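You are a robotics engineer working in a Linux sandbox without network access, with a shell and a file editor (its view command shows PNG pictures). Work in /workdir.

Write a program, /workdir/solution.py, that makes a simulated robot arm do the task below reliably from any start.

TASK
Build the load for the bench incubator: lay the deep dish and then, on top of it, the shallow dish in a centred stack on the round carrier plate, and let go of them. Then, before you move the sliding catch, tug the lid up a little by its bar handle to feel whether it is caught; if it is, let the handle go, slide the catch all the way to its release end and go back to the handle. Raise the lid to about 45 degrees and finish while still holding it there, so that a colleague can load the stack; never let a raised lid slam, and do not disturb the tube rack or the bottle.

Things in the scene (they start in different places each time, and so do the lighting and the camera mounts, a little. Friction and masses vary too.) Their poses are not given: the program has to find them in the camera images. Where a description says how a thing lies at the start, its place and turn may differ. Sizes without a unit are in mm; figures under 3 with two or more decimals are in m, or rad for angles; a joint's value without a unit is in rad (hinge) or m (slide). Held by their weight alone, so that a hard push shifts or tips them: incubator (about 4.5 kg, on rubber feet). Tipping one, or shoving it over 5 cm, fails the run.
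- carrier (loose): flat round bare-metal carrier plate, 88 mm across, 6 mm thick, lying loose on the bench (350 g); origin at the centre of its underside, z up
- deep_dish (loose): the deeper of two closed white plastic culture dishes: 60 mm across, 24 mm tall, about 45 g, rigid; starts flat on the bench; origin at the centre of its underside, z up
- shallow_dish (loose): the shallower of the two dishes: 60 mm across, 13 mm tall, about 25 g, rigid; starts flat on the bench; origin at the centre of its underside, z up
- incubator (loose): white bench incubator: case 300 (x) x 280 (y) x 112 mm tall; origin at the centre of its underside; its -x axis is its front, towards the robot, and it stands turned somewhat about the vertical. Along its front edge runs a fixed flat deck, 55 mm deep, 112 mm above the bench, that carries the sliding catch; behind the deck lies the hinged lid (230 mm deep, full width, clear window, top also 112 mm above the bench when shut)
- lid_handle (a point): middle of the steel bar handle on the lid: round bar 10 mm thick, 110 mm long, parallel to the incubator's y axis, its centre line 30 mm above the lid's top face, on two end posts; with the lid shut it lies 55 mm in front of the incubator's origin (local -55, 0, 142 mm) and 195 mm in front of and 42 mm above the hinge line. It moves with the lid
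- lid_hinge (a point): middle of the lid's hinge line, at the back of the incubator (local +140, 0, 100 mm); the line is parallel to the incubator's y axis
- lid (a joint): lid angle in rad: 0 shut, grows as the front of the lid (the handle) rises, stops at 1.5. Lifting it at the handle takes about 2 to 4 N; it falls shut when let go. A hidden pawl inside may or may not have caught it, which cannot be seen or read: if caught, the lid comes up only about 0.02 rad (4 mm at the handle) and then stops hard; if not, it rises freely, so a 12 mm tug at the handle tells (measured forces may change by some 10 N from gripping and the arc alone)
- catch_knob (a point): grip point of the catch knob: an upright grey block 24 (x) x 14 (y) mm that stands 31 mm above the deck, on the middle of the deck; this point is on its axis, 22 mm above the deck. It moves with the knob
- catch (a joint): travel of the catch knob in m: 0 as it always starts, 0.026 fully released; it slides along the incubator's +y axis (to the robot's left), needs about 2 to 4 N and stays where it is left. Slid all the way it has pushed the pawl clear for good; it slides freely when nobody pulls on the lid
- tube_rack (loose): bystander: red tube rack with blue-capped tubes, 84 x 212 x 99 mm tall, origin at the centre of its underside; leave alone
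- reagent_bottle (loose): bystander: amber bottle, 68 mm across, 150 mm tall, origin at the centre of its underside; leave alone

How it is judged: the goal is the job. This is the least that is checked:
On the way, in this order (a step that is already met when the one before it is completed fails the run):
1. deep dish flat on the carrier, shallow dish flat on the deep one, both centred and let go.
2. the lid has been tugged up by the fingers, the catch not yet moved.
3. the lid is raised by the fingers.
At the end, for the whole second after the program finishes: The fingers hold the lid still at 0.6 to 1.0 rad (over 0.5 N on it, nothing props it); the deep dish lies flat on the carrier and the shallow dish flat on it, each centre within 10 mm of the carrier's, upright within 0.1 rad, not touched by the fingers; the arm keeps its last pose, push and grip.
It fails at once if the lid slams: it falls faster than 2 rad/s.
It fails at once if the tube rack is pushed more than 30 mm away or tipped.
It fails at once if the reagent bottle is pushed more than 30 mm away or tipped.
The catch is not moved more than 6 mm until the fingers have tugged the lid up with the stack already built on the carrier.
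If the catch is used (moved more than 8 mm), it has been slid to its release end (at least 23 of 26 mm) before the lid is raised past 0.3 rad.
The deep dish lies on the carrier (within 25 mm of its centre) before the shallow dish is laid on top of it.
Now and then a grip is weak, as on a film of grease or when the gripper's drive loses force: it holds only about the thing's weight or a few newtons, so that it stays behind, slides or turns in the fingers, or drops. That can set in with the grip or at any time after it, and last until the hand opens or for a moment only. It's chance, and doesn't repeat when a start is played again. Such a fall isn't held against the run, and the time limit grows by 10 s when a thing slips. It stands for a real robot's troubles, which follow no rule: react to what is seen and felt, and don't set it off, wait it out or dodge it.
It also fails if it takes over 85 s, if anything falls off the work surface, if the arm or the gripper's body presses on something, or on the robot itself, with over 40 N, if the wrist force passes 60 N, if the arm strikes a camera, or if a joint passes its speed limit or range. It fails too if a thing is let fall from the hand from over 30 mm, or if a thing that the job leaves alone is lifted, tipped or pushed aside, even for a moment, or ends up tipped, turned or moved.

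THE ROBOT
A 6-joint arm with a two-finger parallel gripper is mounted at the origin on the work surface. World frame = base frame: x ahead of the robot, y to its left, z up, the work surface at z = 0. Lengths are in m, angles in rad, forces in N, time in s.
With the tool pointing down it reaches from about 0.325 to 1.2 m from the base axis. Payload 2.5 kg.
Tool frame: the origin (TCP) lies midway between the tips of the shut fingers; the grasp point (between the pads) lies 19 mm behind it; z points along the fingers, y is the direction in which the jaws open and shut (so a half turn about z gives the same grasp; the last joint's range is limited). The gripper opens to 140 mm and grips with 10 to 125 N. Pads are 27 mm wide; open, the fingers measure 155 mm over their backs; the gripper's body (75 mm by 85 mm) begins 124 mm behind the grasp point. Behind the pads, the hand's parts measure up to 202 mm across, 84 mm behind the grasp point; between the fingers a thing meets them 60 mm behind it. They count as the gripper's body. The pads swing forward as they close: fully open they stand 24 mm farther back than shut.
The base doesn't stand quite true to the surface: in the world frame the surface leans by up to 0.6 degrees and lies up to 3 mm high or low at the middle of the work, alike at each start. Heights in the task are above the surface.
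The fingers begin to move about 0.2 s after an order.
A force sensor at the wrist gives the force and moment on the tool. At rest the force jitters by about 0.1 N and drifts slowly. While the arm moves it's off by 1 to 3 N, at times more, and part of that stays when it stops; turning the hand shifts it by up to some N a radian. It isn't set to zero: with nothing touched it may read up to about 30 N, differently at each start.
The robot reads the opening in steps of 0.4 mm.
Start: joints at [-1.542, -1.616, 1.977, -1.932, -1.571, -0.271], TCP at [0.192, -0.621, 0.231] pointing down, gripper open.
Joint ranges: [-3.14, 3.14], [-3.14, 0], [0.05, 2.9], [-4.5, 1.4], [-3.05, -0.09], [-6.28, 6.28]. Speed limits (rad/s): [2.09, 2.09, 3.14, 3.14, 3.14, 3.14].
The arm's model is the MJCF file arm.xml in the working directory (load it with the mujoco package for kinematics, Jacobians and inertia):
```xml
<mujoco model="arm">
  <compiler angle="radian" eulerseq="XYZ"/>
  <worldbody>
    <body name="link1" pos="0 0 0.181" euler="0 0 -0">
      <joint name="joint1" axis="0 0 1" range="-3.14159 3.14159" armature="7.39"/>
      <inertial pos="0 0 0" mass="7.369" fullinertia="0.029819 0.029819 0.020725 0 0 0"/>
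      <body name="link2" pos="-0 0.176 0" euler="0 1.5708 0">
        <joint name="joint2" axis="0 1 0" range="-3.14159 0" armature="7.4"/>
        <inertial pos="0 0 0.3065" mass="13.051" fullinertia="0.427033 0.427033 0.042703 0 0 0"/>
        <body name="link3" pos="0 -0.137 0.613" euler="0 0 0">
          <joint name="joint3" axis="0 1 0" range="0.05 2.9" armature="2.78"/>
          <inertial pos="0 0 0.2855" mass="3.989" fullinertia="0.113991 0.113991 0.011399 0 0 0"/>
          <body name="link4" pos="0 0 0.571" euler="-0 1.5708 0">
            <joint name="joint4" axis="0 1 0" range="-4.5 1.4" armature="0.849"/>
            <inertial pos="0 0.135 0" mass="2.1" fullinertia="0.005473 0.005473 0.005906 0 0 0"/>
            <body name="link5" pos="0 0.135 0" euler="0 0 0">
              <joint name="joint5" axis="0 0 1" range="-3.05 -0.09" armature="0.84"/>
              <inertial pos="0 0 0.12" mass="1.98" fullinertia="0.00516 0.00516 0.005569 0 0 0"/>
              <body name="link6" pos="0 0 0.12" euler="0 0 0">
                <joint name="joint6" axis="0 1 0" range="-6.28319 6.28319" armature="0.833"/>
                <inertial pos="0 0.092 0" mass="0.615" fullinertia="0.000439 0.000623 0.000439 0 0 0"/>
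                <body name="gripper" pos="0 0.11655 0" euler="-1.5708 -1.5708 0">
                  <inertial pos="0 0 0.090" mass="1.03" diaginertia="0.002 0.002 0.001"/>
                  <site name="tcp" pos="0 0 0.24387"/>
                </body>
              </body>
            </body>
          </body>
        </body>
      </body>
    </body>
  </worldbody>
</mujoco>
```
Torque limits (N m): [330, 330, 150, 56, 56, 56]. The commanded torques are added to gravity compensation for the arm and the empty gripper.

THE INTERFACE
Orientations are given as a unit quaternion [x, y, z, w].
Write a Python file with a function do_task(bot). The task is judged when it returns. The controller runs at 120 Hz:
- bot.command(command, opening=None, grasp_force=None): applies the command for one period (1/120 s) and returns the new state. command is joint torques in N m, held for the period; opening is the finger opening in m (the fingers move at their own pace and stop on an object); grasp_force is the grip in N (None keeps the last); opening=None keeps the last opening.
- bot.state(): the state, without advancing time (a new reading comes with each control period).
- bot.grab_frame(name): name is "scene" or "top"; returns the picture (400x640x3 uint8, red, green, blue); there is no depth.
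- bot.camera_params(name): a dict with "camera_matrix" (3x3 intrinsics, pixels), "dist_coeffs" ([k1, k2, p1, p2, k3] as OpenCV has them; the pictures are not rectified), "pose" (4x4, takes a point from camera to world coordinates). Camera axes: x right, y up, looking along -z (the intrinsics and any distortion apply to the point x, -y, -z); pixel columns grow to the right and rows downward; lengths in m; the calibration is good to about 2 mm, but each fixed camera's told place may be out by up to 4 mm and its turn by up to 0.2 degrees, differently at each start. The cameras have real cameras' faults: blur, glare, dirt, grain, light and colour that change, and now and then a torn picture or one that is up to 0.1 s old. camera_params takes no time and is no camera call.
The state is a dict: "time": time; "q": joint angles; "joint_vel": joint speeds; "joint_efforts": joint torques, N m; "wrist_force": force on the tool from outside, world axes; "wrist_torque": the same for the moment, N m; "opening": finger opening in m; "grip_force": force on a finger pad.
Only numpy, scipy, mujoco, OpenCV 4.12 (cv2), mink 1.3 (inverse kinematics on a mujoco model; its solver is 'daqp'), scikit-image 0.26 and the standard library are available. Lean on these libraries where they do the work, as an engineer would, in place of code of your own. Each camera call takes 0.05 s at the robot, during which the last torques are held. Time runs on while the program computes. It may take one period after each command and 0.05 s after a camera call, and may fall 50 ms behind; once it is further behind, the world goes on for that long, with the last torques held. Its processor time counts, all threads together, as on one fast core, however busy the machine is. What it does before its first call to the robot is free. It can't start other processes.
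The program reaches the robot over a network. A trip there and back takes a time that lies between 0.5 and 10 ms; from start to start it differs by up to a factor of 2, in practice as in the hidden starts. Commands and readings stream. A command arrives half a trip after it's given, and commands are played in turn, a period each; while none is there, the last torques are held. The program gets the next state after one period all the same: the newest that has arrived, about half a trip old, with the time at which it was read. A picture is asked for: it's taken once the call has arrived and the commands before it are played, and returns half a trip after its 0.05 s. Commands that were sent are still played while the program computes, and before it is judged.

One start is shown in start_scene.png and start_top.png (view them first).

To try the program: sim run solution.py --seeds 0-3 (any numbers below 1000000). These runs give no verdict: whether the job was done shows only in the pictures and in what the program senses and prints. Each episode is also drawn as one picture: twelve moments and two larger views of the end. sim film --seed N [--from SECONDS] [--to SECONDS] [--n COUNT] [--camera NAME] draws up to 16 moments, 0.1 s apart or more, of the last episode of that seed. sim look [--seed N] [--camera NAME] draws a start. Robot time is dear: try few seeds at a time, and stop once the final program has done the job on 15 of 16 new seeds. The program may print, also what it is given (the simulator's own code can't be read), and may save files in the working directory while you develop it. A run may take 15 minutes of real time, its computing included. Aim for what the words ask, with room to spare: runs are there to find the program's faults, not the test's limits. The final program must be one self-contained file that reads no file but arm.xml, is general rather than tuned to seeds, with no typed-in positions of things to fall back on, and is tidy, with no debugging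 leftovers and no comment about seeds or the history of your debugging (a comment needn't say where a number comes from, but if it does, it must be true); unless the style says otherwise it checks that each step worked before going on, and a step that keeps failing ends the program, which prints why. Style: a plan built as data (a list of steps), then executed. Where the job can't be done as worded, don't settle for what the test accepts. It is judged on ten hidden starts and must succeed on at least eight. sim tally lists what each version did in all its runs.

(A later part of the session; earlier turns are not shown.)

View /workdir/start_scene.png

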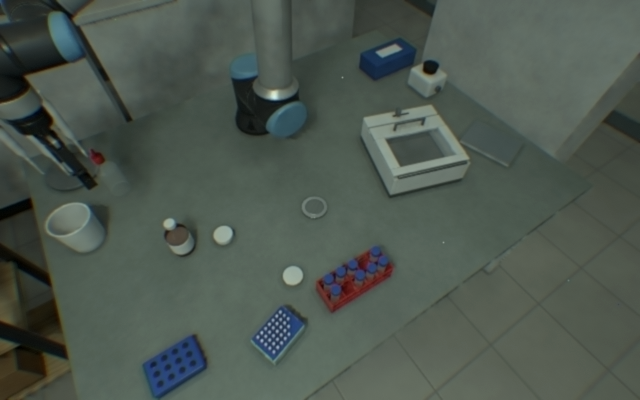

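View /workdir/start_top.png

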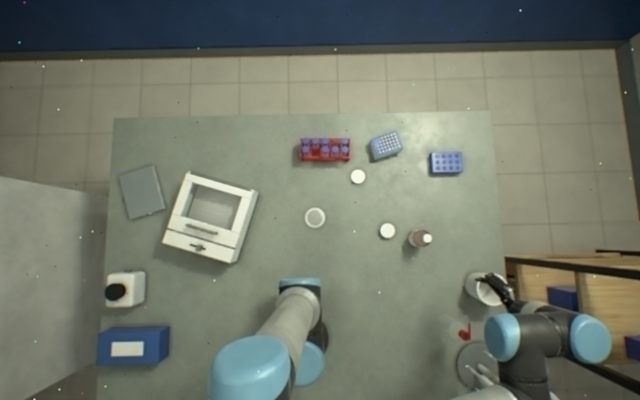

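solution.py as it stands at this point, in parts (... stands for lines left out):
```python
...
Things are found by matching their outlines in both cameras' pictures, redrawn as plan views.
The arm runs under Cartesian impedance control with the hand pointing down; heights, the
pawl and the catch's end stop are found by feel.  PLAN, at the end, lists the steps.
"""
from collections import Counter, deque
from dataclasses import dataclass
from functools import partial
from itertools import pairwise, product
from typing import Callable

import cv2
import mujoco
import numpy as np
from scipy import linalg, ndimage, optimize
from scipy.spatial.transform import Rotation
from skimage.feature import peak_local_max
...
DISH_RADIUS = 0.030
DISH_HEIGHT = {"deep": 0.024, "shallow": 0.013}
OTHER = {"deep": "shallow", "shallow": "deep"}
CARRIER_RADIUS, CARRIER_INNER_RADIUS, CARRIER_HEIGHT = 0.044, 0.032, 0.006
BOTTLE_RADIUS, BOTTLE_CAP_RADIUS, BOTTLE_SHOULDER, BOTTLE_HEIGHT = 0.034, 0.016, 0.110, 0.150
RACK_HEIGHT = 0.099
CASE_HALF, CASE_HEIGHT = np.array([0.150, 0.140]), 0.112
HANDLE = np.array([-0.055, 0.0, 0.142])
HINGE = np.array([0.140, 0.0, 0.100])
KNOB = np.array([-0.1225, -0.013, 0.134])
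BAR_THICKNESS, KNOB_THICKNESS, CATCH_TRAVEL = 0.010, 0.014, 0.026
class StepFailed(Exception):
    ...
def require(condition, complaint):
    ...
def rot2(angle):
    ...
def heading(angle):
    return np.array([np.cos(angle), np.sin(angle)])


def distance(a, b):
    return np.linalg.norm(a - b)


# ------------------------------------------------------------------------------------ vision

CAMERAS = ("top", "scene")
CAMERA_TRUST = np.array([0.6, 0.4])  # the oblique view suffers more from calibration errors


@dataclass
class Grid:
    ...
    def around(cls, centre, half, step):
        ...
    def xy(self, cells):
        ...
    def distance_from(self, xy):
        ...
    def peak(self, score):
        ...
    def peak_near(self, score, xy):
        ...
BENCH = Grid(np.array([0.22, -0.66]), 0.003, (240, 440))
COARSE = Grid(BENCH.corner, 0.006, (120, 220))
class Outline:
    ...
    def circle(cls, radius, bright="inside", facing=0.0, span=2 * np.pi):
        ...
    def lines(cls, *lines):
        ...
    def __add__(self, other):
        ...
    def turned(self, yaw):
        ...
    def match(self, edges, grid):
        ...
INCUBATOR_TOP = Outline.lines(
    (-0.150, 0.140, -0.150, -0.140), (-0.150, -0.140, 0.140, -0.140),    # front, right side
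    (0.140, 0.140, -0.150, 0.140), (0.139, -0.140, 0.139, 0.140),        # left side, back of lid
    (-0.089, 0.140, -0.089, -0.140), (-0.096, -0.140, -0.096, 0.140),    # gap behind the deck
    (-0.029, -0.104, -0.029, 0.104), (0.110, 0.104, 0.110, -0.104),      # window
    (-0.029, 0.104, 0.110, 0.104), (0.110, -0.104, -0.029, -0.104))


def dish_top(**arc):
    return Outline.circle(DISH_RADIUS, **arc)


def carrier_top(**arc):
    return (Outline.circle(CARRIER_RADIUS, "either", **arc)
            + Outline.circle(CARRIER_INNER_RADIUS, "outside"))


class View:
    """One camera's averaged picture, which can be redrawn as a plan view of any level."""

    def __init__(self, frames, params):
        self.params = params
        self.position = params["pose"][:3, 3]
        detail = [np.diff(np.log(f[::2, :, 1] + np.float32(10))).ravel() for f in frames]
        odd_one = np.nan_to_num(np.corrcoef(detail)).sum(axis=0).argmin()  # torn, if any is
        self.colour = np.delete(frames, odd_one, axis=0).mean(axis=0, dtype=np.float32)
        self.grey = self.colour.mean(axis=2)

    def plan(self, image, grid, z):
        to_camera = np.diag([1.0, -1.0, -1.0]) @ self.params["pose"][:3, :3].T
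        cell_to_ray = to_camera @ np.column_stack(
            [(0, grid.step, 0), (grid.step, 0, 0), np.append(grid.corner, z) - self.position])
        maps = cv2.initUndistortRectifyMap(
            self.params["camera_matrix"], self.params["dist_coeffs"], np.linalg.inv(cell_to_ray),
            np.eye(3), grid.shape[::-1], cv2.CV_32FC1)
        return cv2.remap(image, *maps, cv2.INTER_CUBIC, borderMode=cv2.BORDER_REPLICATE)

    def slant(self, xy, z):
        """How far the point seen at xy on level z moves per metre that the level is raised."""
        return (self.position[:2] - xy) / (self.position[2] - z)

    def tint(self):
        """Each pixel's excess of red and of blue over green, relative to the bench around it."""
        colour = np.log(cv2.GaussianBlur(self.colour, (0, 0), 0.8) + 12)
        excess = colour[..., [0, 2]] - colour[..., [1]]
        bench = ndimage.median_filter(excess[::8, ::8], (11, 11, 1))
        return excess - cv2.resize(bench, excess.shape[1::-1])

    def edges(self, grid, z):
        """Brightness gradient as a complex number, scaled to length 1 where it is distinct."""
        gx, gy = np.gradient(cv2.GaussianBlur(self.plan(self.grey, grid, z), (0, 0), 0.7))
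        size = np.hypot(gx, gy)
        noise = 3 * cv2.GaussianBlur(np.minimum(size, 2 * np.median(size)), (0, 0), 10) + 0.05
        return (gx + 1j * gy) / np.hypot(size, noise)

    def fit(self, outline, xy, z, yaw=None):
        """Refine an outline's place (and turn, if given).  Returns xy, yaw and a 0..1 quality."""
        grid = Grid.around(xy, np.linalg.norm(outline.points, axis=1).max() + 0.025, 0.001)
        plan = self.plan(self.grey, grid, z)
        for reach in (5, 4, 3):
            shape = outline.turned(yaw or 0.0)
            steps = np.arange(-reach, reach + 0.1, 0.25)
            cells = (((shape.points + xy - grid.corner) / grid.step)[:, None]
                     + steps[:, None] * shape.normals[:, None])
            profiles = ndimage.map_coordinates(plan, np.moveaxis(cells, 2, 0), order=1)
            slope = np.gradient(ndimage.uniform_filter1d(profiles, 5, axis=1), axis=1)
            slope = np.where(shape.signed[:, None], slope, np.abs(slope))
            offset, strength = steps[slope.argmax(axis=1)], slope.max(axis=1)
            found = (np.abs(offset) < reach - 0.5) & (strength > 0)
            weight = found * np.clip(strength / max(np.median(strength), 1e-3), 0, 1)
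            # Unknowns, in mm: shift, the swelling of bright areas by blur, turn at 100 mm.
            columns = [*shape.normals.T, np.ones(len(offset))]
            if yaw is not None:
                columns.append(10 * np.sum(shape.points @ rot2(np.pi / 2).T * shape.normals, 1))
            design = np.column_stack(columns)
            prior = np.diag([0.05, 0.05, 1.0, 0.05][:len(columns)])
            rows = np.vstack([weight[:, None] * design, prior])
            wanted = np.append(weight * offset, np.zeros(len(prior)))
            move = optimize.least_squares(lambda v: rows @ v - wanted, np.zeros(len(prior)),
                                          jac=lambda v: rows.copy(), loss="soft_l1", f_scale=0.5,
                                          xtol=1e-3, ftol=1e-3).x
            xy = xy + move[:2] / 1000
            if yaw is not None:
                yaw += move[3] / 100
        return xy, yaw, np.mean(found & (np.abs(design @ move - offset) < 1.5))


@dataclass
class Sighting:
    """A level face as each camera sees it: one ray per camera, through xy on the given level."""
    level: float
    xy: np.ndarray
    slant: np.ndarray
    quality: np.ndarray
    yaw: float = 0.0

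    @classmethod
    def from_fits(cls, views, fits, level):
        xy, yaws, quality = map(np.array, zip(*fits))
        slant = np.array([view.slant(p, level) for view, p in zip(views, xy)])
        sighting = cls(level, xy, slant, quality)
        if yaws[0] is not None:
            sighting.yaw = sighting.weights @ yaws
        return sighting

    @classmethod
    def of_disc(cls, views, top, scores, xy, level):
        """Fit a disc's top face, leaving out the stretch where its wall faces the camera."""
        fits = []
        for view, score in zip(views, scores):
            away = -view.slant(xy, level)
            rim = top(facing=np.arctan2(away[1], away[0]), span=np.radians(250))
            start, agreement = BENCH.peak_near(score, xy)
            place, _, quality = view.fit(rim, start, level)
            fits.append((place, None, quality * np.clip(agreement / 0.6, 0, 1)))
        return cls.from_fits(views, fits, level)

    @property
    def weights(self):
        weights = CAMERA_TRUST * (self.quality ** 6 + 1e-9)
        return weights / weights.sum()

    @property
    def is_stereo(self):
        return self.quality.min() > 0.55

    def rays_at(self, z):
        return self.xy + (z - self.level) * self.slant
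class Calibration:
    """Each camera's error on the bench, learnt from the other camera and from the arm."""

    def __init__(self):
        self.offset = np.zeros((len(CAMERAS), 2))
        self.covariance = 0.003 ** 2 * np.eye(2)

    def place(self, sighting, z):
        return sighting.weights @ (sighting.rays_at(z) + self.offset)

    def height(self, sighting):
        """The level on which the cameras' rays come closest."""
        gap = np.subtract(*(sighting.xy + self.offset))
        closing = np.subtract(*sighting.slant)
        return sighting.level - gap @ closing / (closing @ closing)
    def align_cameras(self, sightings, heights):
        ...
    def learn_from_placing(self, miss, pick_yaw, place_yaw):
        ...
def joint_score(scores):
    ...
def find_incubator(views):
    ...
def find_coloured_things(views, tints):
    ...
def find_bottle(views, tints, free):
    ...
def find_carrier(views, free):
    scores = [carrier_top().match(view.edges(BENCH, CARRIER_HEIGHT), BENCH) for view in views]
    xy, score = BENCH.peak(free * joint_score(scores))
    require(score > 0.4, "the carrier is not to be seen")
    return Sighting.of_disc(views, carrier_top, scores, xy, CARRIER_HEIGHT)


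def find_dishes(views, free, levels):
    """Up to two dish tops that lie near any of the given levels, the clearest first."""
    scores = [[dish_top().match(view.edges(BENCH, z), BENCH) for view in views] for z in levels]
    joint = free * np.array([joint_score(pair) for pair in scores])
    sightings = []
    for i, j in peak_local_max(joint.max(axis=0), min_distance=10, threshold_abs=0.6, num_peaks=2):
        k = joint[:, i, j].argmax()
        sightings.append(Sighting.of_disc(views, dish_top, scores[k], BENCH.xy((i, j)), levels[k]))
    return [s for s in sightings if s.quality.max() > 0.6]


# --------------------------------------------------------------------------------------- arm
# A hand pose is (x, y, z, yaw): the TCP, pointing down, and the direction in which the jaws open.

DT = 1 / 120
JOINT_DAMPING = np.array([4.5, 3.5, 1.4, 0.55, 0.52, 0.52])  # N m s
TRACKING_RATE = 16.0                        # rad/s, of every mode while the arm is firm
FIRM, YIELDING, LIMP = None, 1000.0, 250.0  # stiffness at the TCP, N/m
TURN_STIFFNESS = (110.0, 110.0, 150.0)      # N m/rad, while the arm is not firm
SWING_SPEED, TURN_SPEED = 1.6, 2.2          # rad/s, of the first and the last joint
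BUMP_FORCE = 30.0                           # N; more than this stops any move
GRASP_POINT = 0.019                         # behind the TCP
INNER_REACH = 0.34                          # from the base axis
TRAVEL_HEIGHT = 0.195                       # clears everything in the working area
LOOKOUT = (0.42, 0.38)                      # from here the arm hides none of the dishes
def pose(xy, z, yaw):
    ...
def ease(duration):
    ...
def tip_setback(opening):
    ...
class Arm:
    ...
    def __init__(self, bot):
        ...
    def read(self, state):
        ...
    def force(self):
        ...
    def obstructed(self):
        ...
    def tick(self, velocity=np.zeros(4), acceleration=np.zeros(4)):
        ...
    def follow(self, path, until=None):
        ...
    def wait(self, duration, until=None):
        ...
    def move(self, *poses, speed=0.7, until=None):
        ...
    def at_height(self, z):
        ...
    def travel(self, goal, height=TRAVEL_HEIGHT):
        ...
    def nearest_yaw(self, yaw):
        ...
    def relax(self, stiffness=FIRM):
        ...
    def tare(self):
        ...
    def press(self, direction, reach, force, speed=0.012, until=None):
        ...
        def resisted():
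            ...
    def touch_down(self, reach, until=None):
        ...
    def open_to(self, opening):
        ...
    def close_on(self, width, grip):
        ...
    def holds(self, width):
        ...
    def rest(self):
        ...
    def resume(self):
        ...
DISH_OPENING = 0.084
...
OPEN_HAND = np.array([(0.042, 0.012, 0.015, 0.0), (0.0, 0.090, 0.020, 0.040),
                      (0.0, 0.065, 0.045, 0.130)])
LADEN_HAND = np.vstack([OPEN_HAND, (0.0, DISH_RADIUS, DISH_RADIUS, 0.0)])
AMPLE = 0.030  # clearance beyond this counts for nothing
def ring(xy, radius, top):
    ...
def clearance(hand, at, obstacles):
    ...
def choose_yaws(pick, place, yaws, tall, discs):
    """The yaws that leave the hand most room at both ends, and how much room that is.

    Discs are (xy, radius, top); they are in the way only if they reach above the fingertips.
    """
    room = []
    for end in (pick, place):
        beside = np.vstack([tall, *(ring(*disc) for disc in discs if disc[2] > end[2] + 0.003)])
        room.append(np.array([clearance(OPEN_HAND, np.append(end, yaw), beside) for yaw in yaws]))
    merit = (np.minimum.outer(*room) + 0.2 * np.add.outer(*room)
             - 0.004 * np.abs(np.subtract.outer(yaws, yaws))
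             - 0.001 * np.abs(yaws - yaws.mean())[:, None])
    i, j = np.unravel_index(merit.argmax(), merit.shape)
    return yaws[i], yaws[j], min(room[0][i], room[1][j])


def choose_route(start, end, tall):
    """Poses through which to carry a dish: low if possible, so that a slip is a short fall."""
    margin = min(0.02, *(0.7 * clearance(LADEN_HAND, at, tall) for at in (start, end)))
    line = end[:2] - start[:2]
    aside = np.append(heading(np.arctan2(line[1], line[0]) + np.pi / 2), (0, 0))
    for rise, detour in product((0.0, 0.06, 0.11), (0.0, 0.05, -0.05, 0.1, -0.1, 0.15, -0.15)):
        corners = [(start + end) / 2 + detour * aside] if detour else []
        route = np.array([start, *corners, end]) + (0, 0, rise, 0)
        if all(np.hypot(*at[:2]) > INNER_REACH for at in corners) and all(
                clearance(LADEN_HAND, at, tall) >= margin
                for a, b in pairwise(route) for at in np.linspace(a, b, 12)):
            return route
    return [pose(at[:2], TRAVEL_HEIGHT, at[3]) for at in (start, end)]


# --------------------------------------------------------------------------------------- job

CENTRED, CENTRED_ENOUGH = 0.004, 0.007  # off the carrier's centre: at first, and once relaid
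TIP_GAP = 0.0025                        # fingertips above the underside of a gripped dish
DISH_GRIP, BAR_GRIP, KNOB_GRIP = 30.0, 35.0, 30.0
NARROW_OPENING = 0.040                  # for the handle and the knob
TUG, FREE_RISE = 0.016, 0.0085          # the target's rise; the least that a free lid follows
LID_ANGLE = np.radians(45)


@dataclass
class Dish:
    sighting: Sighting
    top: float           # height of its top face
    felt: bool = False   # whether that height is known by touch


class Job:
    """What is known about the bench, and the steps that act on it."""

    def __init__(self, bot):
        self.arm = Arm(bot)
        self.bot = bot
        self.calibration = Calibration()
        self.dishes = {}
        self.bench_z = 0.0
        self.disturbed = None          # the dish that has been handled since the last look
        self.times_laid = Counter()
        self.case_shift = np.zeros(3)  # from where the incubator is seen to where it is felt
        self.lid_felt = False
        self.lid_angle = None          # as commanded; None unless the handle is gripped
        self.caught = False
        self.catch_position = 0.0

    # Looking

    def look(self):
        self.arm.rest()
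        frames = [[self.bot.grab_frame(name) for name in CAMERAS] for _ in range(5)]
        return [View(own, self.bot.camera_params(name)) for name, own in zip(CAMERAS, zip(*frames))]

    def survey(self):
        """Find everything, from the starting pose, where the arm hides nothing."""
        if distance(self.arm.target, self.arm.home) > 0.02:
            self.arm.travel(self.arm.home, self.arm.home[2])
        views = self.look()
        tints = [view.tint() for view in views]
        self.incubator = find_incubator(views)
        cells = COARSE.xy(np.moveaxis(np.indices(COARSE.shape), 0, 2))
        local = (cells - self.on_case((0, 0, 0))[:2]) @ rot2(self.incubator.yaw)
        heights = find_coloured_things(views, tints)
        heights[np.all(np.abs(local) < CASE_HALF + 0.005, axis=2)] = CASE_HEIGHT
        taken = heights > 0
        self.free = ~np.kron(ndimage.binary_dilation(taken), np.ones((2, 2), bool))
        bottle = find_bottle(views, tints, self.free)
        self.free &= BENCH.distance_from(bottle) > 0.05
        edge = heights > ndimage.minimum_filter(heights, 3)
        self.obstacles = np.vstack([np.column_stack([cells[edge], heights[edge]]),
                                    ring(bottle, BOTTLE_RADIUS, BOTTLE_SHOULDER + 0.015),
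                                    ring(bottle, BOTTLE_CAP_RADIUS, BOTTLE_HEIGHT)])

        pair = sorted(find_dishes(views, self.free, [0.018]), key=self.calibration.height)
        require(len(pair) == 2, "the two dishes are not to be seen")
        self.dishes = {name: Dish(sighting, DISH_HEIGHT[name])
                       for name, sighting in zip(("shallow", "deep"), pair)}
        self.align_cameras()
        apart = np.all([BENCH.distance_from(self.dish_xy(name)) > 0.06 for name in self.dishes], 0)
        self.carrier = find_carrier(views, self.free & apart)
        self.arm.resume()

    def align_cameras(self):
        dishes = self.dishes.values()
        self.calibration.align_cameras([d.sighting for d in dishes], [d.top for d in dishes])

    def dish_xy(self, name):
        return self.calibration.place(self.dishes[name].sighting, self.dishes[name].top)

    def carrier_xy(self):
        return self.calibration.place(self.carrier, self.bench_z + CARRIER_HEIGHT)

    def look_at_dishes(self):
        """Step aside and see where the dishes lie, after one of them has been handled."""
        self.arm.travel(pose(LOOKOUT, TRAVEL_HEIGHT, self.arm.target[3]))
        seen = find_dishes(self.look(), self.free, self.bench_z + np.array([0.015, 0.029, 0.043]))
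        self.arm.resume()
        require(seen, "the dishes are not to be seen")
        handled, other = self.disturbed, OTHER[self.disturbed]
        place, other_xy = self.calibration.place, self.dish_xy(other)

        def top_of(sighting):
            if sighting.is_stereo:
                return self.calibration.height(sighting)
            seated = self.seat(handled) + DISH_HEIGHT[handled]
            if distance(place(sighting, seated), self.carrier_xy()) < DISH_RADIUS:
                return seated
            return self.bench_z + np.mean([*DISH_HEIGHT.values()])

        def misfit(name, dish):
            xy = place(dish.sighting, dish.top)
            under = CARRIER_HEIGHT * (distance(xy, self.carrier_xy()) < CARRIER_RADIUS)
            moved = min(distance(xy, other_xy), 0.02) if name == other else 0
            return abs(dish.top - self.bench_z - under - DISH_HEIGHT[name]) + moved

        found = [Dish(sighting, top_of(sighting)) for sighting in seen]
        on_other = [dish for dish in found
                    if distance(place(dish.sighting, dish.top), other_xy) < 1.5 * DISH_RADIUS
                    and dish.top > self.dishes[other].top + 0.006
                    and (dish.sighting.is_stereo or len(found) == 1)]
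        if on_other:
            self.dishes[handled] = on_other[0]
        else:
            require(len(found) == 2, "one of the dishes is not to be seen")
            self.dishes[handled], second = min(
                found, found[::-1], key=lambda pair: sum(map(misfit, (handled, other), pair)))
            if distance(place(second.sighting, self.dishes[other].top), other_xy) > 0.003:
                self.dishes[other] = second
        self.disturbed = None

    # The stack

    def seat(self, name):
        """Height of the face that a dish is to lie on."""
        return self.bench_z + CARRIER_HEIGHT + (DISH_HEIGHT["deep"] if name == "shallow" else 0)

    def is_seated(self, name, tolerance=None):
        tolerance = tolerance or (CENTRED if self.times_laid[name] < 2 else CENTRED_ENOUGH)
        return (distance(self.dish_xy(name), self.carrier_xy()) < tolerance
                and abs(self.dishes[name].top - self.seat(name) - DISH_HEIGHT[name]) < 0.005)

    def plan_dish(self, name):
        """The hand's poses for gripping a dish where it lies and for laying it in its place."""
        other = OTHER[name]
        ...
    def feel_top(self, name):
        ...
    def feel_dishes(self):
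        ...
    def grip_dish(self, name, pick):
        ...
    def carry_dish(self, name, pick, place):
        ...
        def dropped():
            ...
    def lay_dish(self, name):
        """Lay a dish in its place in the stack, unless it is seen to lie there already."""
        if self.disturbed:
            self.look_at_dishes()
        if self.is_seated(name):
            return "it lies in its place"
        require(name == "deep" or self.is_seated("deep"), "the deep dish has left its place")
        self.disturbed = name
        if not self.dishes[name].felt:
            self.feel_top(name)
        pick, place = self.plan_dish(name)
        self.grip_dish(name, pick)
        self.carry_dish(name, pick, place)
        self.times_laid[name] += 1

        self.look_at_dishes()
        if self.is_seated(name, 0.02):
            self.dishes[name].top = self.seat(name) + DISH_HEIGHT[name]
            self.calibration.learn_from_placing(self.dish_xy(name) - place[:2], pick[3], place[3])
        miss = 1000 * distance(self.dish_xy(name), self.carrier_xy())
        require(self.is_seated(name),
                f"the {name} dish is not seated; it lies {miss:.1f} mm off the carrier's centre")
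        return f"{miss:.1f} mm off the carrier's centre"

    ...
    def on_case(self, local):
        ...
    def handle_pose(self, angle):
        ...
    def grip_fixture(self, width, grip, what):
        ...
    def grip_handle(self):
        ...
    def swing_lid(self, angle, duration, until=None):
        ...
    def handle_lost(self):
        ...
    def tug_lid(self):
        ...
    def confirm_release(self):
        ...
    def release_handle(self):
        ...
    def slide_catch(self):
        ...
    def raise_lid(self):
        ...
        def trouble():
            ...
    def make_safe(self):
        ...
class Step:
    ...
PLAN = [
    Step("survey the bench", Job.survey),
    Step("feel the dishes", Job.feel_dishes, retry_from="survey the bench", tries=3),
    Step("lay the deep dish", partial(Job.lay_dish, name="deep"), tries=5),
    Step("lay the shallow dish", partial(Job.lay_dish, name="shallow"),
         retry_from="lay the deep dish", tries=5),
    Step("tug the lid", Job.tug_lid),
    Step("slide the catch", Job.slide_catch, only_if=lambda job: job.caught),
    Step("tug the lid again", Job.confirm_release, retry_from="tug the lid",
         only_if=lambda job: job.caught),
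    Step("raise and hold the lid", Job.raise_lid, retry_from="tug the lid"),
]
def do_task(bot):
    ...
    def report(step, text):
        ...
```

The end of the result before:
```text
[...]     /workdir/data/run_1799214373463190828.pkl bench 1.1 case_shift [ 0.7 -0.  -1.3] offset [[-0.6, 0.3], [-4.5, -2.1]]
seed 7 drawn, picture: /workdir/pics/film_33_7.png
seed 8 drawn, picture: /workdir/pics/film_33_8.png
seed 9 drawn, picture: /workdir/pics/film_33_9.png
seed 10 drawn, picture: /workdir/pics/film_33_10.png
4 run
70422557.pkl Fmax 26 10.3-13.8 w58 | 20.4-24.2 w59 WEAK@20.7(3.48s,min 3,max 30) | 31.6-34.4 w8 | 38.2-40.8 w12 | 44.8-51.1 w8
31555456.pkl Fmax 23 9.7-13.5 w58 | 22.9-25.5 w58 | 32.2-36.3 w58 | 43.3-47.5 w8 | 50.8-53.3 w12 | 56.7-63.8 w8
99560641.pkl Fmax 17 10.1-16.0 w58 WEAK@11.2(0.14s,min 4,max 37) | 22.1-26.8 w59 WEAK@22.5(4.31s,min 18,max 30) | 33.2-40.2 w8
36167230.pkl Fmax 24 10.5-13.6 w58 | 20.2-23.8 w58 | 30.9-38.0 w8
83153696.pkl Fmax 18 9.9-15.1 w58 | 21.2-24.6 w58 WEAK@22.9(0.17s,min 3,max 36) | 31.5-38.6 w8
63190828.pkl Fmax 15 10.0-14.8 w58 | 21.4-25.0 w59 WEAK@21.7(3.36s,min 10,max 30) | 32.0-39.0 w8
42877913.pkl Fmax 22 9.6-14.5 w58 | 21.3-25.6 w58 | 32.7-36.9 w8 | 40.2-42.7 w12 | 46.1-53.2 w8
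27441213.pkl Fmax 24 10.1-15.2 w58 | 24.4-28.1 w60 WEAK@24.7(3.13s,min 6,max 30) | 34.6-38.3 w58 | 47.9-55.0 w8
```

```bash
cd /workdir; cat > replay.py <<'E'
import pickle,sys,glob,numpy as np,cv2
import solution as S
np.set_printoptions(suppress=True,linewidth=200,precision=2)
class Bot:
    def __init__(s,d): s.d=d; s.F=list(d['F'])
    def state(s): return s.d['state']
    def command(s,*a): return s.d['state']
    def camera_params(s,c): return s.d[c+'_p']
    def grab_frame(s,c): return s.F.pop(0)[1]
rows=[]
for f in sorted(glob.glob('data/run_*.pkl'))[-int(sys.argv[1]):]:
    b=Bot(pickle.load(open(f,'rb'))); j=S.Job(b); j.survey(); j.bench_z=.001
    for d in j.dishes.values(): d.top+=.001
    j.align_cameras(); print(f[-12:],'carrier h %.1f'%(1e3*j.calibration.height(j.carrier)),j.carrier.quality); row=[]
    while b.F:
        V=j.look(); r=S.find_dishes(V,j.free,j.bench_z+np.array([0.015, 0.029, 0.043]))
        for s in r:
            h=j.calibration.height(s); print('    lvl %.0f h %.1f'%(s.level*1e3,h*1e3),s.quality,1e3*(j.calibration.place(s,h)-j.carrier_xy()))
        s=min(r,key=lambda s:S.distance(s.xy[0],j.carrier_xy())); col=[]
        for v,xy in zip(V,s.xy):
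            im=cv2.normalize(v.plan(v.grey,S.Grid.around(xy,.06,.0005),s.level),None,0,255,32).astype(np.uint8); im=np.dstack([im]*3)
            for a in np.linspace(0,6.28,24): im[int(120+60*np.cos(a)),int(120+60*np.sin(a))]=(0,0,255)
            col.append(im)
        rows.append(np.vstack(col)); print('   --')
while len(rows)%7: rows.append(0*rows[0])
cv2.imwrite('pics/a.png',np.vstack([np.hstack(rows[k:k+7]) for k in range(0,len(rows),7)][-3:]))
E
python replay.py 8
```

View /workdir/pics/a.png

```text
70422557.pkl carrier h 8.0 [0.85 0.72]
    lvl 16 h 14.0 [0.9 1. ] [141.13 -92.02]
    lvl 16 h 32.0 [1.   0.46] [-2.36  1.56]
   --
    lvl 30 h 45.7 [0.97 0.64] [ 0.35 -0.24]
   --
31555456.pkl carrier h 8.6 [0.5 0.8]
    lvl 16 h 15.8 [0.99 0.97] [  28.03 -241.42]
    lvl 30 h 31.1 [1.   0.94] [-1.01 -4.03]
   --
    lvl 16 h 15.0 [1.   0.97] [  27.64 -241.41]
    lvl 30 h 31.6 [0.99 0.96] [ 0.94 -0.79]
   --
    lvl 44 h 44.9 [1.   0.97] [ 0.93 -1.68]
   --
99560641.pkl carrier h 5.4 [0.8  0.89]
    lvl 16 h 13.9 [0.97 1.  ] [-182.04 -246.41]
    lvl 30 h 30.7 [0.92 0.94] [ 0.11 -0.51]
   --
    lvl 44 h 43.3 [0.85 0.88] [-0.03 -0.54]
   --
36167230.pkl carrier h 7.3 [0.96 0.79]
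    lvl 16 h 13.1 [0.9 1. ] [ -52.24 -148.03]
    lvl 44 h 40.5 [0.5  0.99] [ 5.78 -2.93]
   --
    lvl 44 h 53.9 [0.49 0.96] [ 5.5  -3.02]
   --
83153696.pkl carrier h 8.9 [0.68 0.86]
    lvl 16 h 14.4 [0.99 0.96] [ -59.36 -161.27]
    lvl 44 h 33.4 [0.96 0.68] [ 3.03 -1.06]
   --
    lvl 44 h 44.5 [0.96 0.89] [0.35 0.02]
    lvl 16 h -0.2 [0.54 0.76] [-98.64 455.08]
   --
63190828.pkl carrier h 9.5 [0.81 0.74]
    lvl 16 h 14.8 [0.94 0.99] [  29.84 -138.09]
    lvl 44 h 32.9 [0.97 0.41] [ 2.95 -1.5 ]
   --
    lvl 44 h 46.9 [0.86 0.61] [ 1.06 -1.98]
    lvl 16 h 7.6 [0.65 0.69] [-165.31  503.17]
   --
42877913.pkl carrier h 7.3 [0.82 0.89]
    lvl 16 h 15.3 [0.89 1.  ] [ -33.03 -267.95]
    lvl 30 h 29.6 [0.89 0.93] [-0.72 -1.07]
   --
    lvl 44 h 42.8 [0.82 0.94] [ 0.39 -1.24]
    lvl 30 h 18.1 [0.72 0.51] [-162.41  577.06]
   --
27441213.pkl carrier h 5.2 [0.85 0.67]
    lvl 16 h 13.6 [0.9 1. ] [ 136.84 -121.57]
    lvl 30 h 29.3 [0.85 1.  ] [ 2.96 -2.25]
   --
    lvl 16 h 13.4 [0.93 1.  ] [ 136.82 -121.52]
    lvl 16 h 28.2 [1. 1.] [-0.32  0.03]
   --
    lvl 30 h 38.9 [0.65 0.97] [-3.49 -0.13]
   --
    lvl 30 h 39.1 [0.68 0.94] [-3.74 -0.48]
   --
```

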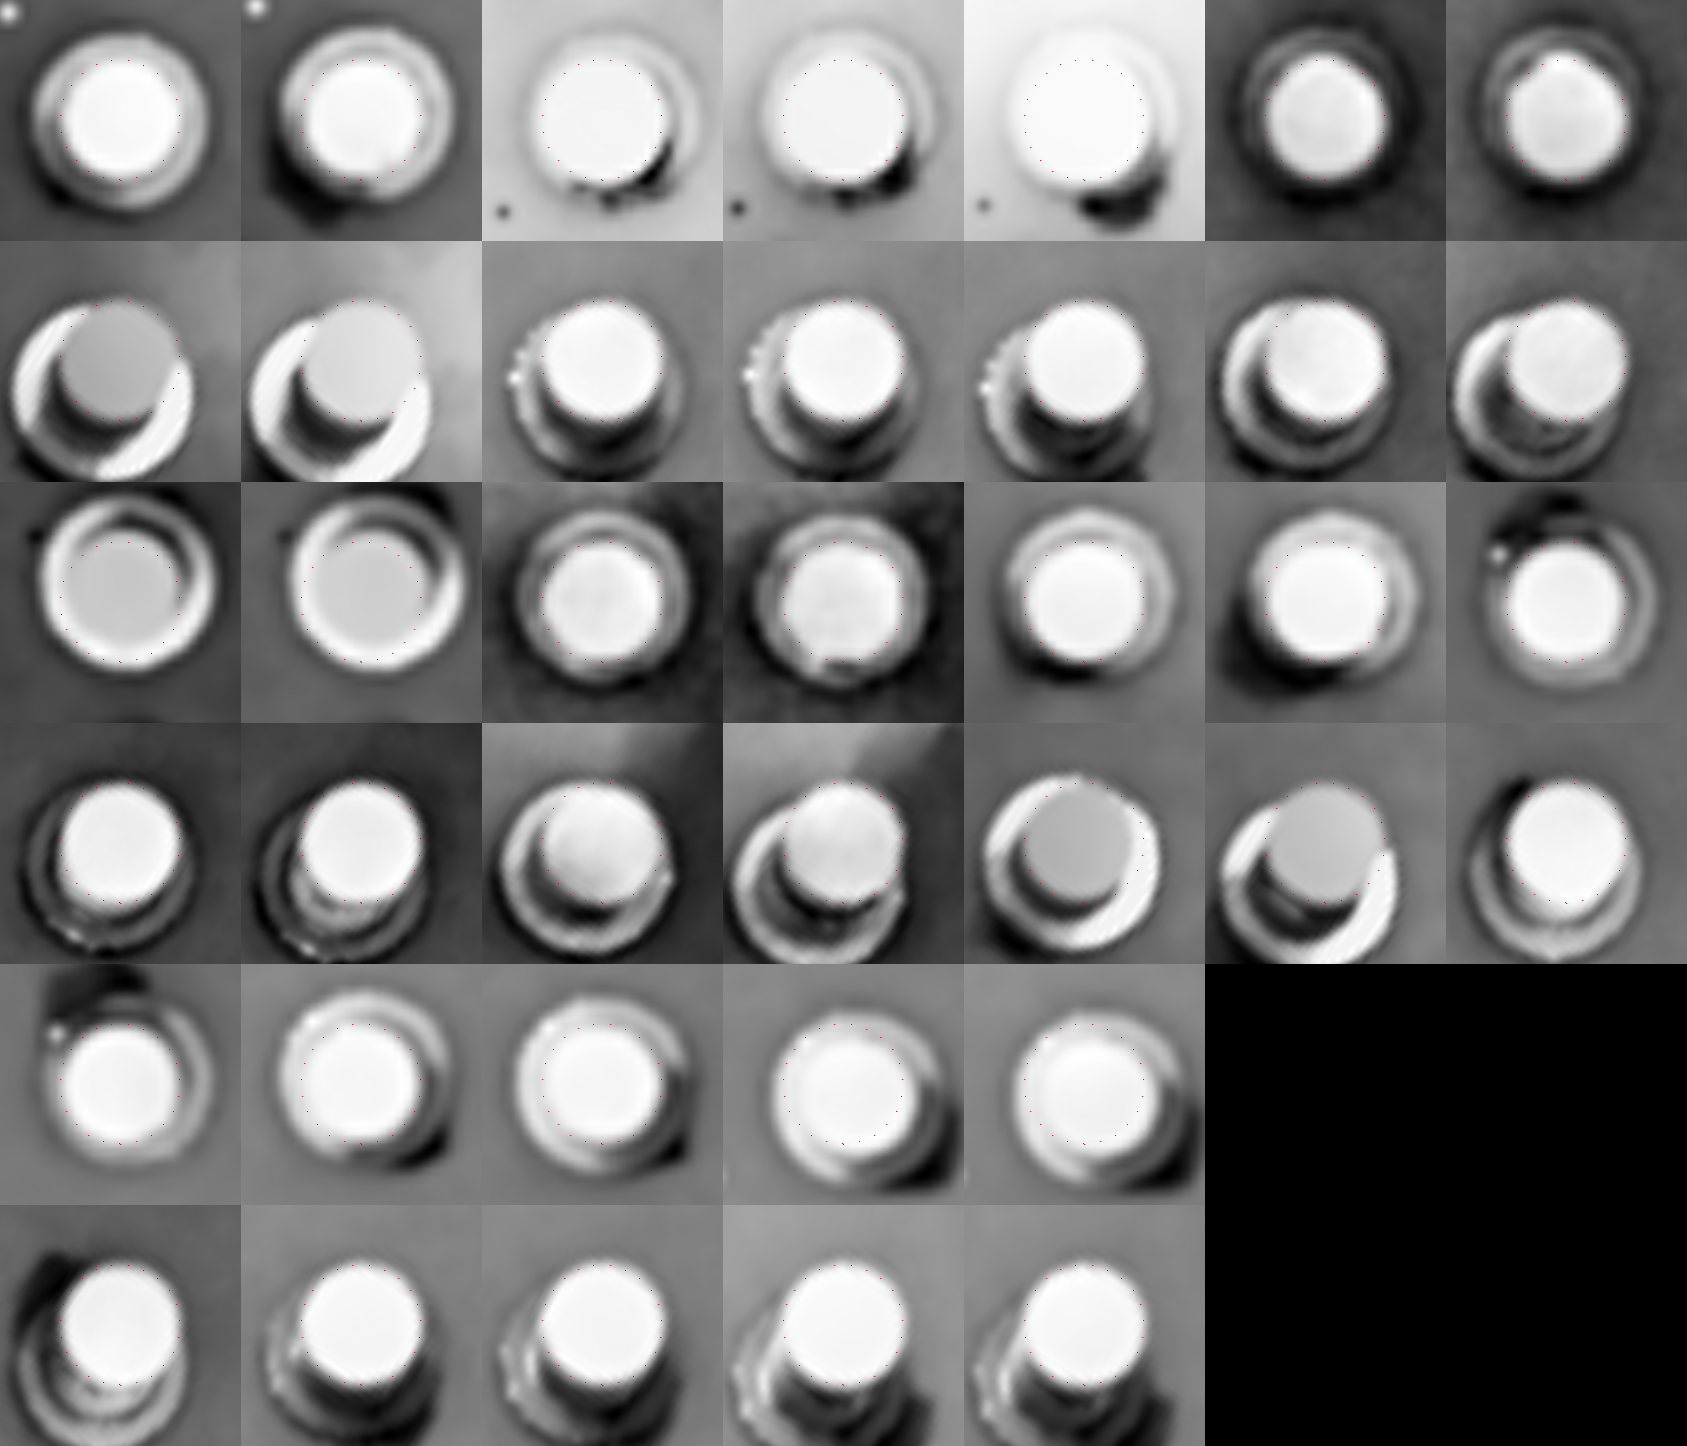

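```bash
cd /workdir; python - <<'E'
s=open('solution.py').read()
def rep(a,b,n=1):
    global s
    assert s.count(a)==n,(a,s.count(a))
    s=s.replace(a,b)
def between(a,b,new):
    global s
    i=s.index(a); j=s.index(b,i); s=s[:i]+new+s[j:]
between("            offset, strength = steps","            weight = found",'''            crests = slope * (slope == ndimage.maximum_filter1d(slope, 9, axis=1))
            crests[:, [0, -1]] = 0
            best = (crests * np.exp(-(steps / reach) ** 2)).argmax(axis=1)
            offset, strength = steps[best], np.maximum(crests[np.arange(len(best)), best], 0)
            found = strength > 0
''')
rep('''def dish_top(**arc):
    return Outline.circle(DISH_RADIUS, **arc)


''','')
between("def find_dishes","# ------------------------------------------------------------------------------",'''def find_dishes(views, free, levels, bright, count):
    """Up to `count` dish-sized discs near any of the given levels, the clearest first."""
    top = partial(Outline.circle, DISH_RADIUS, bright)
    scores = [[top().match(view.edges(BENCH, z), BENCH) for view in views] for z in levels]
    joint = free * np.array([joint_score(pair) for pair in scores])
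    sightings = []
    for i, j in peak_local_max(joint.max(axis=0), min_distance=10, threshold_abs=0.5,
                               num_peaks=count):
        k = joint[:, i, j].argmax()
        sightings.append(Sighting.of_disc(views, top, scores[k], BENCH.xy((i, j)), levels[k]))
        sightings[-1].dbg=joint[k,i,j]
    return [s for s in sightings if s.quality.max() > 0.7]


''')
rep('find_dishes(views, self.free, [0.018]), key=self.calibration.height)','find_dishes(views, self.free, [0.018], "inside", 2),\n                      key=self.calibration.height)')
open('solution.py','w').write(s)
E
sed -i 's/0.043\]))/0.043]),"either",5)/; s/s.quality,1e3/s.quality,round(float(s.dbg),2),"gap %.1f"%(1e3*np.linalg.norm(np.subtract(*(s.rays_at(h)+j.calibration.offset)))),1e3/' replay.py
sed -i 's/row=\[\]$/row=[]; b.F=list(b.d["F"])/' replay.py; python replay.py 8
```

```text
70422557.pkl carrier h 8.1 [0.88 0.73]
    lvl 16 h 25.0 [0.99 1.  ] 0.97 gap 0.0 [  70.29 -180.37]
    lvl 16 h 14.2 [0.93 1.  ] 0.95 gap 0.0 [140.83 -91.6 ]
    lvl 16 h 7.3 [0.94 0.99] 0.76 gap 1.2 [ 0.25 -0.93]
   --
    lvl 16 h 14.1 [0.96 1.  ] 0.95 gap 0.0 [141.14 -91.87]
    lvl 16 h 31.9 [0.99 0.61] 0.77 gap 1.5 [-2.28  1.55]
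   --
    lvl 30 h 46.4 [0.96 0.69] 0.7 gap 0.1 [ 0.52 -0.15]
   --
31555456.pkl carrier h 8.5 [0.52 0.73]
    lvl 16 h 14.3 [0.99 1.  ] 0.92 gap 0.7 [  27.01 -241.13]
    lvl 16 h 25.2 [1.   0.99] 0.78 gap 0.5 [ -55.47 -199.03]
   --
    lvl 16 h 15.6 [1.   0.97] 0.91 gap 0.2 [  27.91 -241.32]
    lvl 30 h 31.0 [0.94 0.96] 0.81 gap 0.3 [-1.15 -3.87]
   --
    lvl 16 h 14.9 [1.   0.97] 0.96 gap 0.2 [  27.53 -241.32]
    lvl 30 h 31.4 [0.96 0.97] 0.85 gap 0.5 [ 0.77 -0.7 ]
   --
    lvl 44 h 44.9 [0.79 1.  ] 0.72 gap 0.2 [ 0.91 -1.44]
   --
99560641.pkl carrier h 5.2 [0.84 0.91]
    lvl 16 h 14.1 [0.97 1.  ] 0.97 gap 0.8 [-182.54 -245.63]
    lvl 16 h 23.9 [0.88 1.  ] 0.97 gap 0.1 [ -32.04 -365.89]
   --
    lvl 16 h 13.8 [1. 1.] 0.97 gap 0.9 [-182.05 -246.31]
    lvl 30 h 29.9 [0.96 0.93] 0.89 gap 0.4 [-0.13 -0.37]
   --
    lvl 44 h 42.9 [0.9  0.96] 0.89 gap 0.1 [-0.43 -0.47]
   --
36167230.pkl carrier h 7.4 [0.92 0.83]
    lvl 16 h 13.5 [0.96 1.  ] 0.98 gap 0.3 [ -52.48 -147.74]
    lvl 30 h 24.9 [0.97 1.  ] 0.98 gap 0.1 [ 73.94 -84.88]
    lvl 16 h 7.3 [0.94 1.  ] 0.9 gap 0.0 [-0.79  0.17]
   --
    lvl 16 h 13.8 [0.93 1.  ] 0.98 gap 0.1 [ -51.99 -148.02]
    lvl 44 h 42.2 [0.72 0.99] 0.82 gap 3.3 [ 6.27 -3.77]
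   --
    lvl 44 h 52.5 [0.72 0.99] 0.81 gap 3.5 [ 4.45 -3.08]
   --
83153696.pkl carrier h 8.9 [0.7  0.88]
    lvl 30 h 24.7 [1. 1.] 0.96 gap 0.1 [ -10.89 -297.13]
    lvl 30 h 14.5 [1.   0.97] 0.95 gap 0.2 [ -59.61 -161.2 ]
   --
    lvl 16 h 14.4 [0.94 0.97] 0.93 gap 0.2 [ -59.31 -161.41]
    lvl 44 h 33.1 [0.96 0.71] 0.83 gap 0.6 [ 2.81 -0.91]
   --
    lvl 44 h 44.7 [0.99 0.92] 0.76 gap 1.0 [ 0.42 -0.  ]
   --
63190828.pkl carrier h 9.1 [0.86 0.82]
    lvl 16 h 14.5 [0.93 1.  ] 0.96 gap 0.4 [  29.36 -137.94]
    lvl 16 h 24.3 [0.93 1.  ] 0.96 gap 0.4 [  36.22 -241.96]
    lvl 16 h 7.8 [0.97 0.73] 0.62 gap 2.2 [ 0.83 -0.75]
   --
    lvl 16 h 14.0 [0.9 1. ] 0.97 gap 0.0 [  29.7  -138.08]
    lvl 30 h 31.6 [0.97 0.81] 0.8 gap 4.8 [ 2.61 -2.31]
   --
    lvl 44 h 45.4 [0.83 0.68] 0.73 gap 0.8 [ 1.12 -2.42]
   --
42877913.pkl carrier h 6.7 [0.85 0.91]
    lvl 16 h 14.5 [0.92 1.  ] 0.98 gap 0.0 [ -33.46 -267.42]
    lvl 30 h 23.7 [0.93 1.  ] 0.98 gap 0.3 [ 111.29 -226.08]
    lvl 16 h 8.8 [0.81 0.97] 0.89 gap 3.5 [ 0.36 -1.16]
   --
    lvl 16 h 14.3 [0.92 1.  ] 0.98 gap 0.2 [ -33.26 -267.79]
    lvl 30 h 29.0 [0.93 0.97] 0.95 gap 0.3 [-0.7  -0.99]
   --
    lvl 44 h 43.1 [0.82 0.94] 0.95 gap 1.1 [ 0.75 -1.42]
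   --
27441213.pkl carrier h 5.5 [0.94 0.66]
    lvl 16 h 25.4 [0.96 1.  ] 0.97 gap 0.4 [ 110.  -262.8]
    lvl 16 h 13.8 [0.96 1.  ] 0.96 gap 0.1 [ 136.33 -120.61]
    lvl 16 h 8.4 [0.82 0.93] 0.66 gap 1.2 [0.29 1.25]
   --
    lvl 16 h 13.9 [0.96 1.  ] 0.97 gap 0.3 [ 137.13 -121.31]
    lvl 30 h 29.3 [0.86 1.  ] 0.9 gap 1.9 [ 3.12 -1.77]
   --
    lvl 16 h 13.9 [0.94 1.  ] 0.97 gap 0.2 [ 137.15 -121.29]
    lvl 16 h 28.4 [1.   0.99] 0.85 gap 1.1 [-0.12  0.27]
   --
    lvl 30 h 41.1 [0.74 0.97] 0.83 gap 9.5 [-2.52 -1.1 ]
   --
    lvl 30 h 41.3 [0.76 0.97] 0.84 gap 9.5 [-2.6  -1.59]
   --
```

```bash
cd /workdir; python - <<'E'
s=open('solution.py').read()
def rep(a,b,n=1):
    global s
    assert s.count(a)==n,(a,s.count(a))
    s=s.replace(a,b)
def between(a,b,new):
    global s
    i=s.index(a); j=s.index(b,i); s=s[:i]+new+s[j:]
between("def find_dishes","# ------------------------------------------------------------------------------",'''def find_dishes(views, free, levels, bright):
    """Up to two dish-sized discs that lie near any of the given levels."""
    top = partial(Outline.circle, DISH_RADIUS, bright)
    scores = [[top().match(view.edges(BENCH, z), BENCH) for view in views] for z in levels]
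    joint = free * np.array([joint_score(pair) for pair in scores])
    sightings = []
    for i, j in peak_local_max(joint.max(axis=0), min_distance=10, threshold_abs=0.5, num_peaks=2):
        k = joint[:, i, j].argmax()
        sightings.append(Sighting.of_disc(views, top, scores[k], BENCH.xy((i, j)), levels[k]))
    return [s for s in sightings if s.quality.max() > 0.6]


''')
rep('find_dishes(views, self.free, [0.018], "inside", 2),\n                      key=self.calibration.height)','find_dishes(views, self.free, [0.018], "inside"), key=self.calibration.height)')
rep('''    @property
    def is_stereo(self):
        return self.quality.min() > 0.55

''','')
rep("(self.quality ** 6 + 1e-9)","(self.quality ** 10 + 1e-12)")
rep('''    def place(self, sighting, z):
        return sighting.weights @ (sighting.rays_at(z) + self.offset)
''','''    def rays_at(self, sighting, z):
        return sighting.rays_at(z) + self.offset

    def place(self, sighting, z):
        return sighting.weights @ self.rays_at(sighting, z)
''')
between("    def look_at_dishes","    # The stack",'''    def look_at_dishes(self):
        """Step aside and see where the dishes lie, after one of them has been handled."""
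        self.arm.travel(pose(LOOKOUT, TRAVEL_HEIGHT, self.arm.target[3]))
        levels = self.bench_z + np.array([0.015, 0.029, 0.043])
        seen = find_dishes(self.look(), self.free, levels, "either")  # the carrier may outshine
        self.arm.resume()
        seen = [sighting for sighting in seen if not self.is_bare_carrier(sighting)]
        layouts = list(self.layouts(seen))
        require(layouts, "the dishes are not both to be seen")
        layout = min(layouts, key=partial(self.misfit, seen))
        for name, dish in layout.items():
            if name == self.disturbed or distance(self.xy_of(dish), self.dish_xy(name)) > 0.004:
                self.dishes[name] = dish
        self.disturbed = None

    def is_bare_carrier(self, sighting):
        """The ring on the carrier is about as wide as a dish."""
        rays = self.calibration.rays_at(sighting, self.seat("deep"))
        return np.linalg.norm(rays - self.carrier_xy(), axis=1).max() < 0.005

    def layouts(self, seen):
        """The ways in which the dishes may lie: side by side, or the handled one on the other."""
        def lying(name, sighting):
            dish = Dish(sighting, self.seat("deep") + DISH_HEIGHT[name])
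            if distance(self.xy_of(dish), self.carrier_xy()) > CARRIER_RADIUS:
                dish.top -= CARRIER_HEIGHT
            return dish

        handled, other = self.disturbed, OTHER[self.disturbed]
        for first, second in permutations(seen, 2):
            yield {handled: lying(handled, first), other: lying(other, second)}
        for sighting in seen:
            dish = Dish(sighting, self.dishes[other].top + DISH_HEIGHT[handled])
            if distance(self.xy_of(dish), self.dish_xy(other)) < 1.5 * DISH_RADIUS:
                yield {handled: dish}

    def misfit(self, seen, layout):
        """How badly a layout explains the sightings, in metres."""
        cost = 0.0
        for name, dish in layout.items():
            cost += min(distance(*self.calibration.rays_at(dish.sighting, dish.top)), 0.015)
            if name != self.disturbed:
                cost += min(distance(self.xy_of(dish), self.dish_xy(name)), 0.02)
        unexplained = [s for s in seen if all(s is not dish.sighting for dish in layout.values())]
        return cost + sum(0.03 * s.quality.prod() for s in unexplained)

''')
rep('''    def dish_xy(self, name):
        return self.calibration.place(self.dishes[name].sighting, self.dishes[name].top)
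''','''    def xy_of(self, dish):
        return self.calibration.place(dish.sighting, dish.top)

    def dish_xy(self, name):
        return self.xy_of(self.dishes[name])
''')
rep("pairwise, product","pairwise, permutations, product")
rep("            self.dishes[name].top = self.seat(name) + DISH_HEIGHT[name]\n","            self.dishes[name].felt = True  # its seat is, and it lies flat on that\n")
rep("end[2] + 0.003","end[2] + 0.004")
rep("CENTRED, CENTRED_ENOUGH = 0.004, 0.007  #","CENTRED, CENTRED_ENOUGH = 0.0045, 0.007  #")
open('solution.py','w').write(s)
E
cat > replay2.py <<'E'
import pickle,sys,glob,numpy as np
import solution as S
np.set_printoptions(suppress=True,linewidth=200,precision=1)
exec(open('replay.py').read().split('rows=[]')[0].split('precision=2)')[1])
for f in sorted(glob.glob('data/run_*.pkl'))[-int(sys.argv[1]):]:
    b=Bot(pickle.load(open(f,'rb'))); j=S.Job(b); j.survey(); j.bench_z=.001; j.arm.travel=lambda *a:None
    for d in j.dishes.values(): d.top+=.001
    j.align_cameras(); print(f[-12:]); n=len(b.F)//10
    F=list(b.F); b.F=b.d['F'][:10]+F; 
    for k in range(n+1):
        j.disturbed='deep' if k==0 or k<n-(f.endswith('27441213.pkl')) else 'shallow'; j.look_at_dishes()
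        print('   ',[(m,round(1e3*float(d.top)),1e3*(j.dish_xy(m)-j.carrier_xy())) for m,d in j.dishes.items()])
E
python replay2.py 8
cat > inject.py <<'E'

# dev only: let go once at a chosen moment to exercise the recovery paths
_cmd=_Log.command
def _cmd2(s,t,o=None,g=None):
    j=s.job
    if j:
        now=s.b.state()['time']; done=s.__dict__.setdefault('done',{}); a=j.arm
        for key,cond in INJECT.items():
            if key not in done and cond(j,a): done[key]=now; print('   INJECT',key,now)
            if key in done and now<done[key]+0.12: o=a.opening+0.012
    return _cmd(s,t,o,g)
_Log.command=_cmd2
def _near(j,a,n,r): return j.disturbed==n and a.jaws==0 and a.holds(.06) and a.state['grip_force']>3 and a.tcp[2]>.02 and distance(a.tcp[:2],j.carrier_xy())<r
E
(cat solution.py logwrap.py inject.py; echo "INJECT={'deep':lambda j,a:_near(j,a,'deep',.09),'shallow':lambda j,a:_near(j,a,'shallow',.075)}") > dev.py; sim run dev.py --seeds 12-13
```

```text
70422557.pkl
    [('shallow', 14, array([140.7, -91.5])), ('deep', 25, array([  70.3, -180.3]))]
    [('shallow', 14, array([140.7, -91.5])), ('deep', 31, array([-2.2,  1.7]))]
    [('shallow', 44, array([ 0.7, -0.2])), ('deep', 31, array([-2.2,  1.7]))]
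31555456.pkl
    [('shallow', 14, array([  27.1, -241. ])), ('deep', 25, array([ -55.4, -199.1]))]
    [('shallow', 14, array([  27.1, -241. ])), ('deep', 31, array([-1. , -3.9]))]
    [('shallow', 14, array([  27.1, -241. ])), ('deep', 31, array([ 0.8, -0.7]))]
    [('shallow', 44, array([ 0.6, -1.2])), ('deep', 31, array([ 0.8, -0.7]))]
99560641.pkl
    [('shallow', 14, array([-182.6, -245.9])), ('deep', 25, array([ -31.8, -365.8]))]
    [('shallow', 14, array([-182.6, -245.9])), ('deep', 31, array([-0.1, -0.5]))]
    [('shallow', 44, array([-0.3, -0.7])), ('deep', 31, array([-0.1, -0.5]))]
36167230.pkl
    [('shallow', 14, array([ -52.2, -147.4])), ('deep', 25, array([ 73.9, -84.9]))]
    [('shallow', 14, array([ -52.2, -147.4])), ('deep', 31, array([ 1.3, -0.8]))]
    [('shallow', 44, array([ 0.7, -0.7])), ('deep', 31, array([ 1.3, -0.8]))]
83153696.pkl
    [('shallow', 14, array([ -59.4, -161.2])), ('deep', 25, array([ -10.7, -297.2]))]
    [('shallow', 14, array([ -59.4, -161.2])), ('deep', 31, array([ 3.1, -1. ]))]
    [('shallow', 44, array([0.6, 0. ])), ('deep', 31, array([ 3.1, -1. ]))]
63190828.pkl
    [('shallow', 14, array([  29.3, -138.1])), ('deep', 25, array([  36.4, -241.8]))]
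    [('shallow', 14, array([  29.3, -138.1])), ('deep', 31, array([ 2.8, -1.9]))]
    [('shallow', 44, array([ 1.1, -2.4])), ('deep', 31, array([ 2.8, -1.9]))]
42877913.pkl
    [('shallow', 14, array([ -33.6, -267.6])), ('deep', 25, array([ 111.5, -226. ]))]
    [('shallow', 14, array([ -33.6, -267.6])), ('deep', 31, array([-0.2, -1.2]))]
    [('shallow', 44, array([ 1.2, -1.5])), ('deep', 31, array([-0.2, -1.2]))]
27441213.pkl
    [('shallow', 14, array([ 136.5, -120.7])), ('deep', 25, array([ 110. , -262.9]))]
    [('shallow', 14, array([ 136.5, -120.7])), ('deep', 31, array([ 3.9, -2.3]))]
    [('shallow', 14, array([ 136.5, -120.7])), ('deep', 31, array([0.6, 0.1]))]
    [('shallow', 44, array([ 0. , -0.7])), ('deep', 31, array([0.6, 0.1]))]
    [('shallow', 44, array([-0.2, -1.1])), ('deep', 31, array([0.6, 0.1]))]
seed 12: ran (72.65 s, 1.09 s of it while the program computed)
  peaks (forces smoothed over 0.04 s; joint_speed as a share of its limit): {'wrist_N': 15.03, 'joint_speed': 0.79}
  printed:
      1.2 s  survey the bench: done
      7.8 s  feel the dishes: done
       INJECT deep 10.9083
     11.1 s  lay the deep dish: failed, the deep dish has slipped out of the fingers
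     26.8 s  lay the deep dish: 3.7 mm off the carrier's centre
       INJECT shallow 32.2917
     32.5 s  lay the shallow dish: failed, the shallow dish has slipped out of the fingers
     35.9 s  lay the deep dish: it lies in its place
     46.7 s  lay the shallow dish: 0.9 mm off the carrier's centre
     53.1 s  tug the lid: caught: up 5.5 mm with 10.7 N
     60.5 s  slide the catch: end stop felt 25.6 mm from where the knob was seen
     66.5 s  tug the lid again: free: up 11.6 mm with 4.0 N
     71.0 s  raise and hold the lid: held at 44 degrees
    /workdir/data/run_1799214691958179945.pkl bench 1.0 case_shift [-0.7  0.1 -1.7] offset [[-0.6, 0.5], [-5.6, 3.7]]
seed 13: ran (60.63 s, 0.98 s of it while the program computed)
  peaks (forces smoothed over 0.04 s; joint_speed as a share of its limit): {'wrist_N': 20.73, 'joint_speed': 0.66}
  printed:
      1.3 s  survey the bench: done
      8.3 s  feel the dishes: done
       INJECT deep 11.3167
     11.6 s  lay the deep dish: failed, the deep dish has slipped out of the fingers
     15.1 s  lay the deep dish: it lies in its place
       INJECT shallow 19.875
     20.1 s  lay the shallow dish: failed, the shallow dish has slipped out of the fingers
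     23.6 s  lay the deep dish: it lies in its place
     33.8 s  lay the shallow dish: 1.6 mm off the carrier's centre
     41.2 s  tug the lid: caught: up 5.2 mm with 11.0 N
     48.6 s  slide the catch: end stop felt 27.0 mm from where the knob was seen
     54.6 s  tug the lid again: free: up 11.6 mm with 4.1 N
     59.1 s  raise and hold the lid: held at 44 degrees
    /workdir/data/run_1799214668688271745.pkl bench 0.7 case_shift [-1.5  0.2 -1.2] offset [[-1.5, -1.2], [1.2, -0.6]]
seed 12 drawn, picture: /workdir/pics/film_35_12.png
seed 13 drawn, picture: /workdir/pics/film_35_13.png
2 run
```

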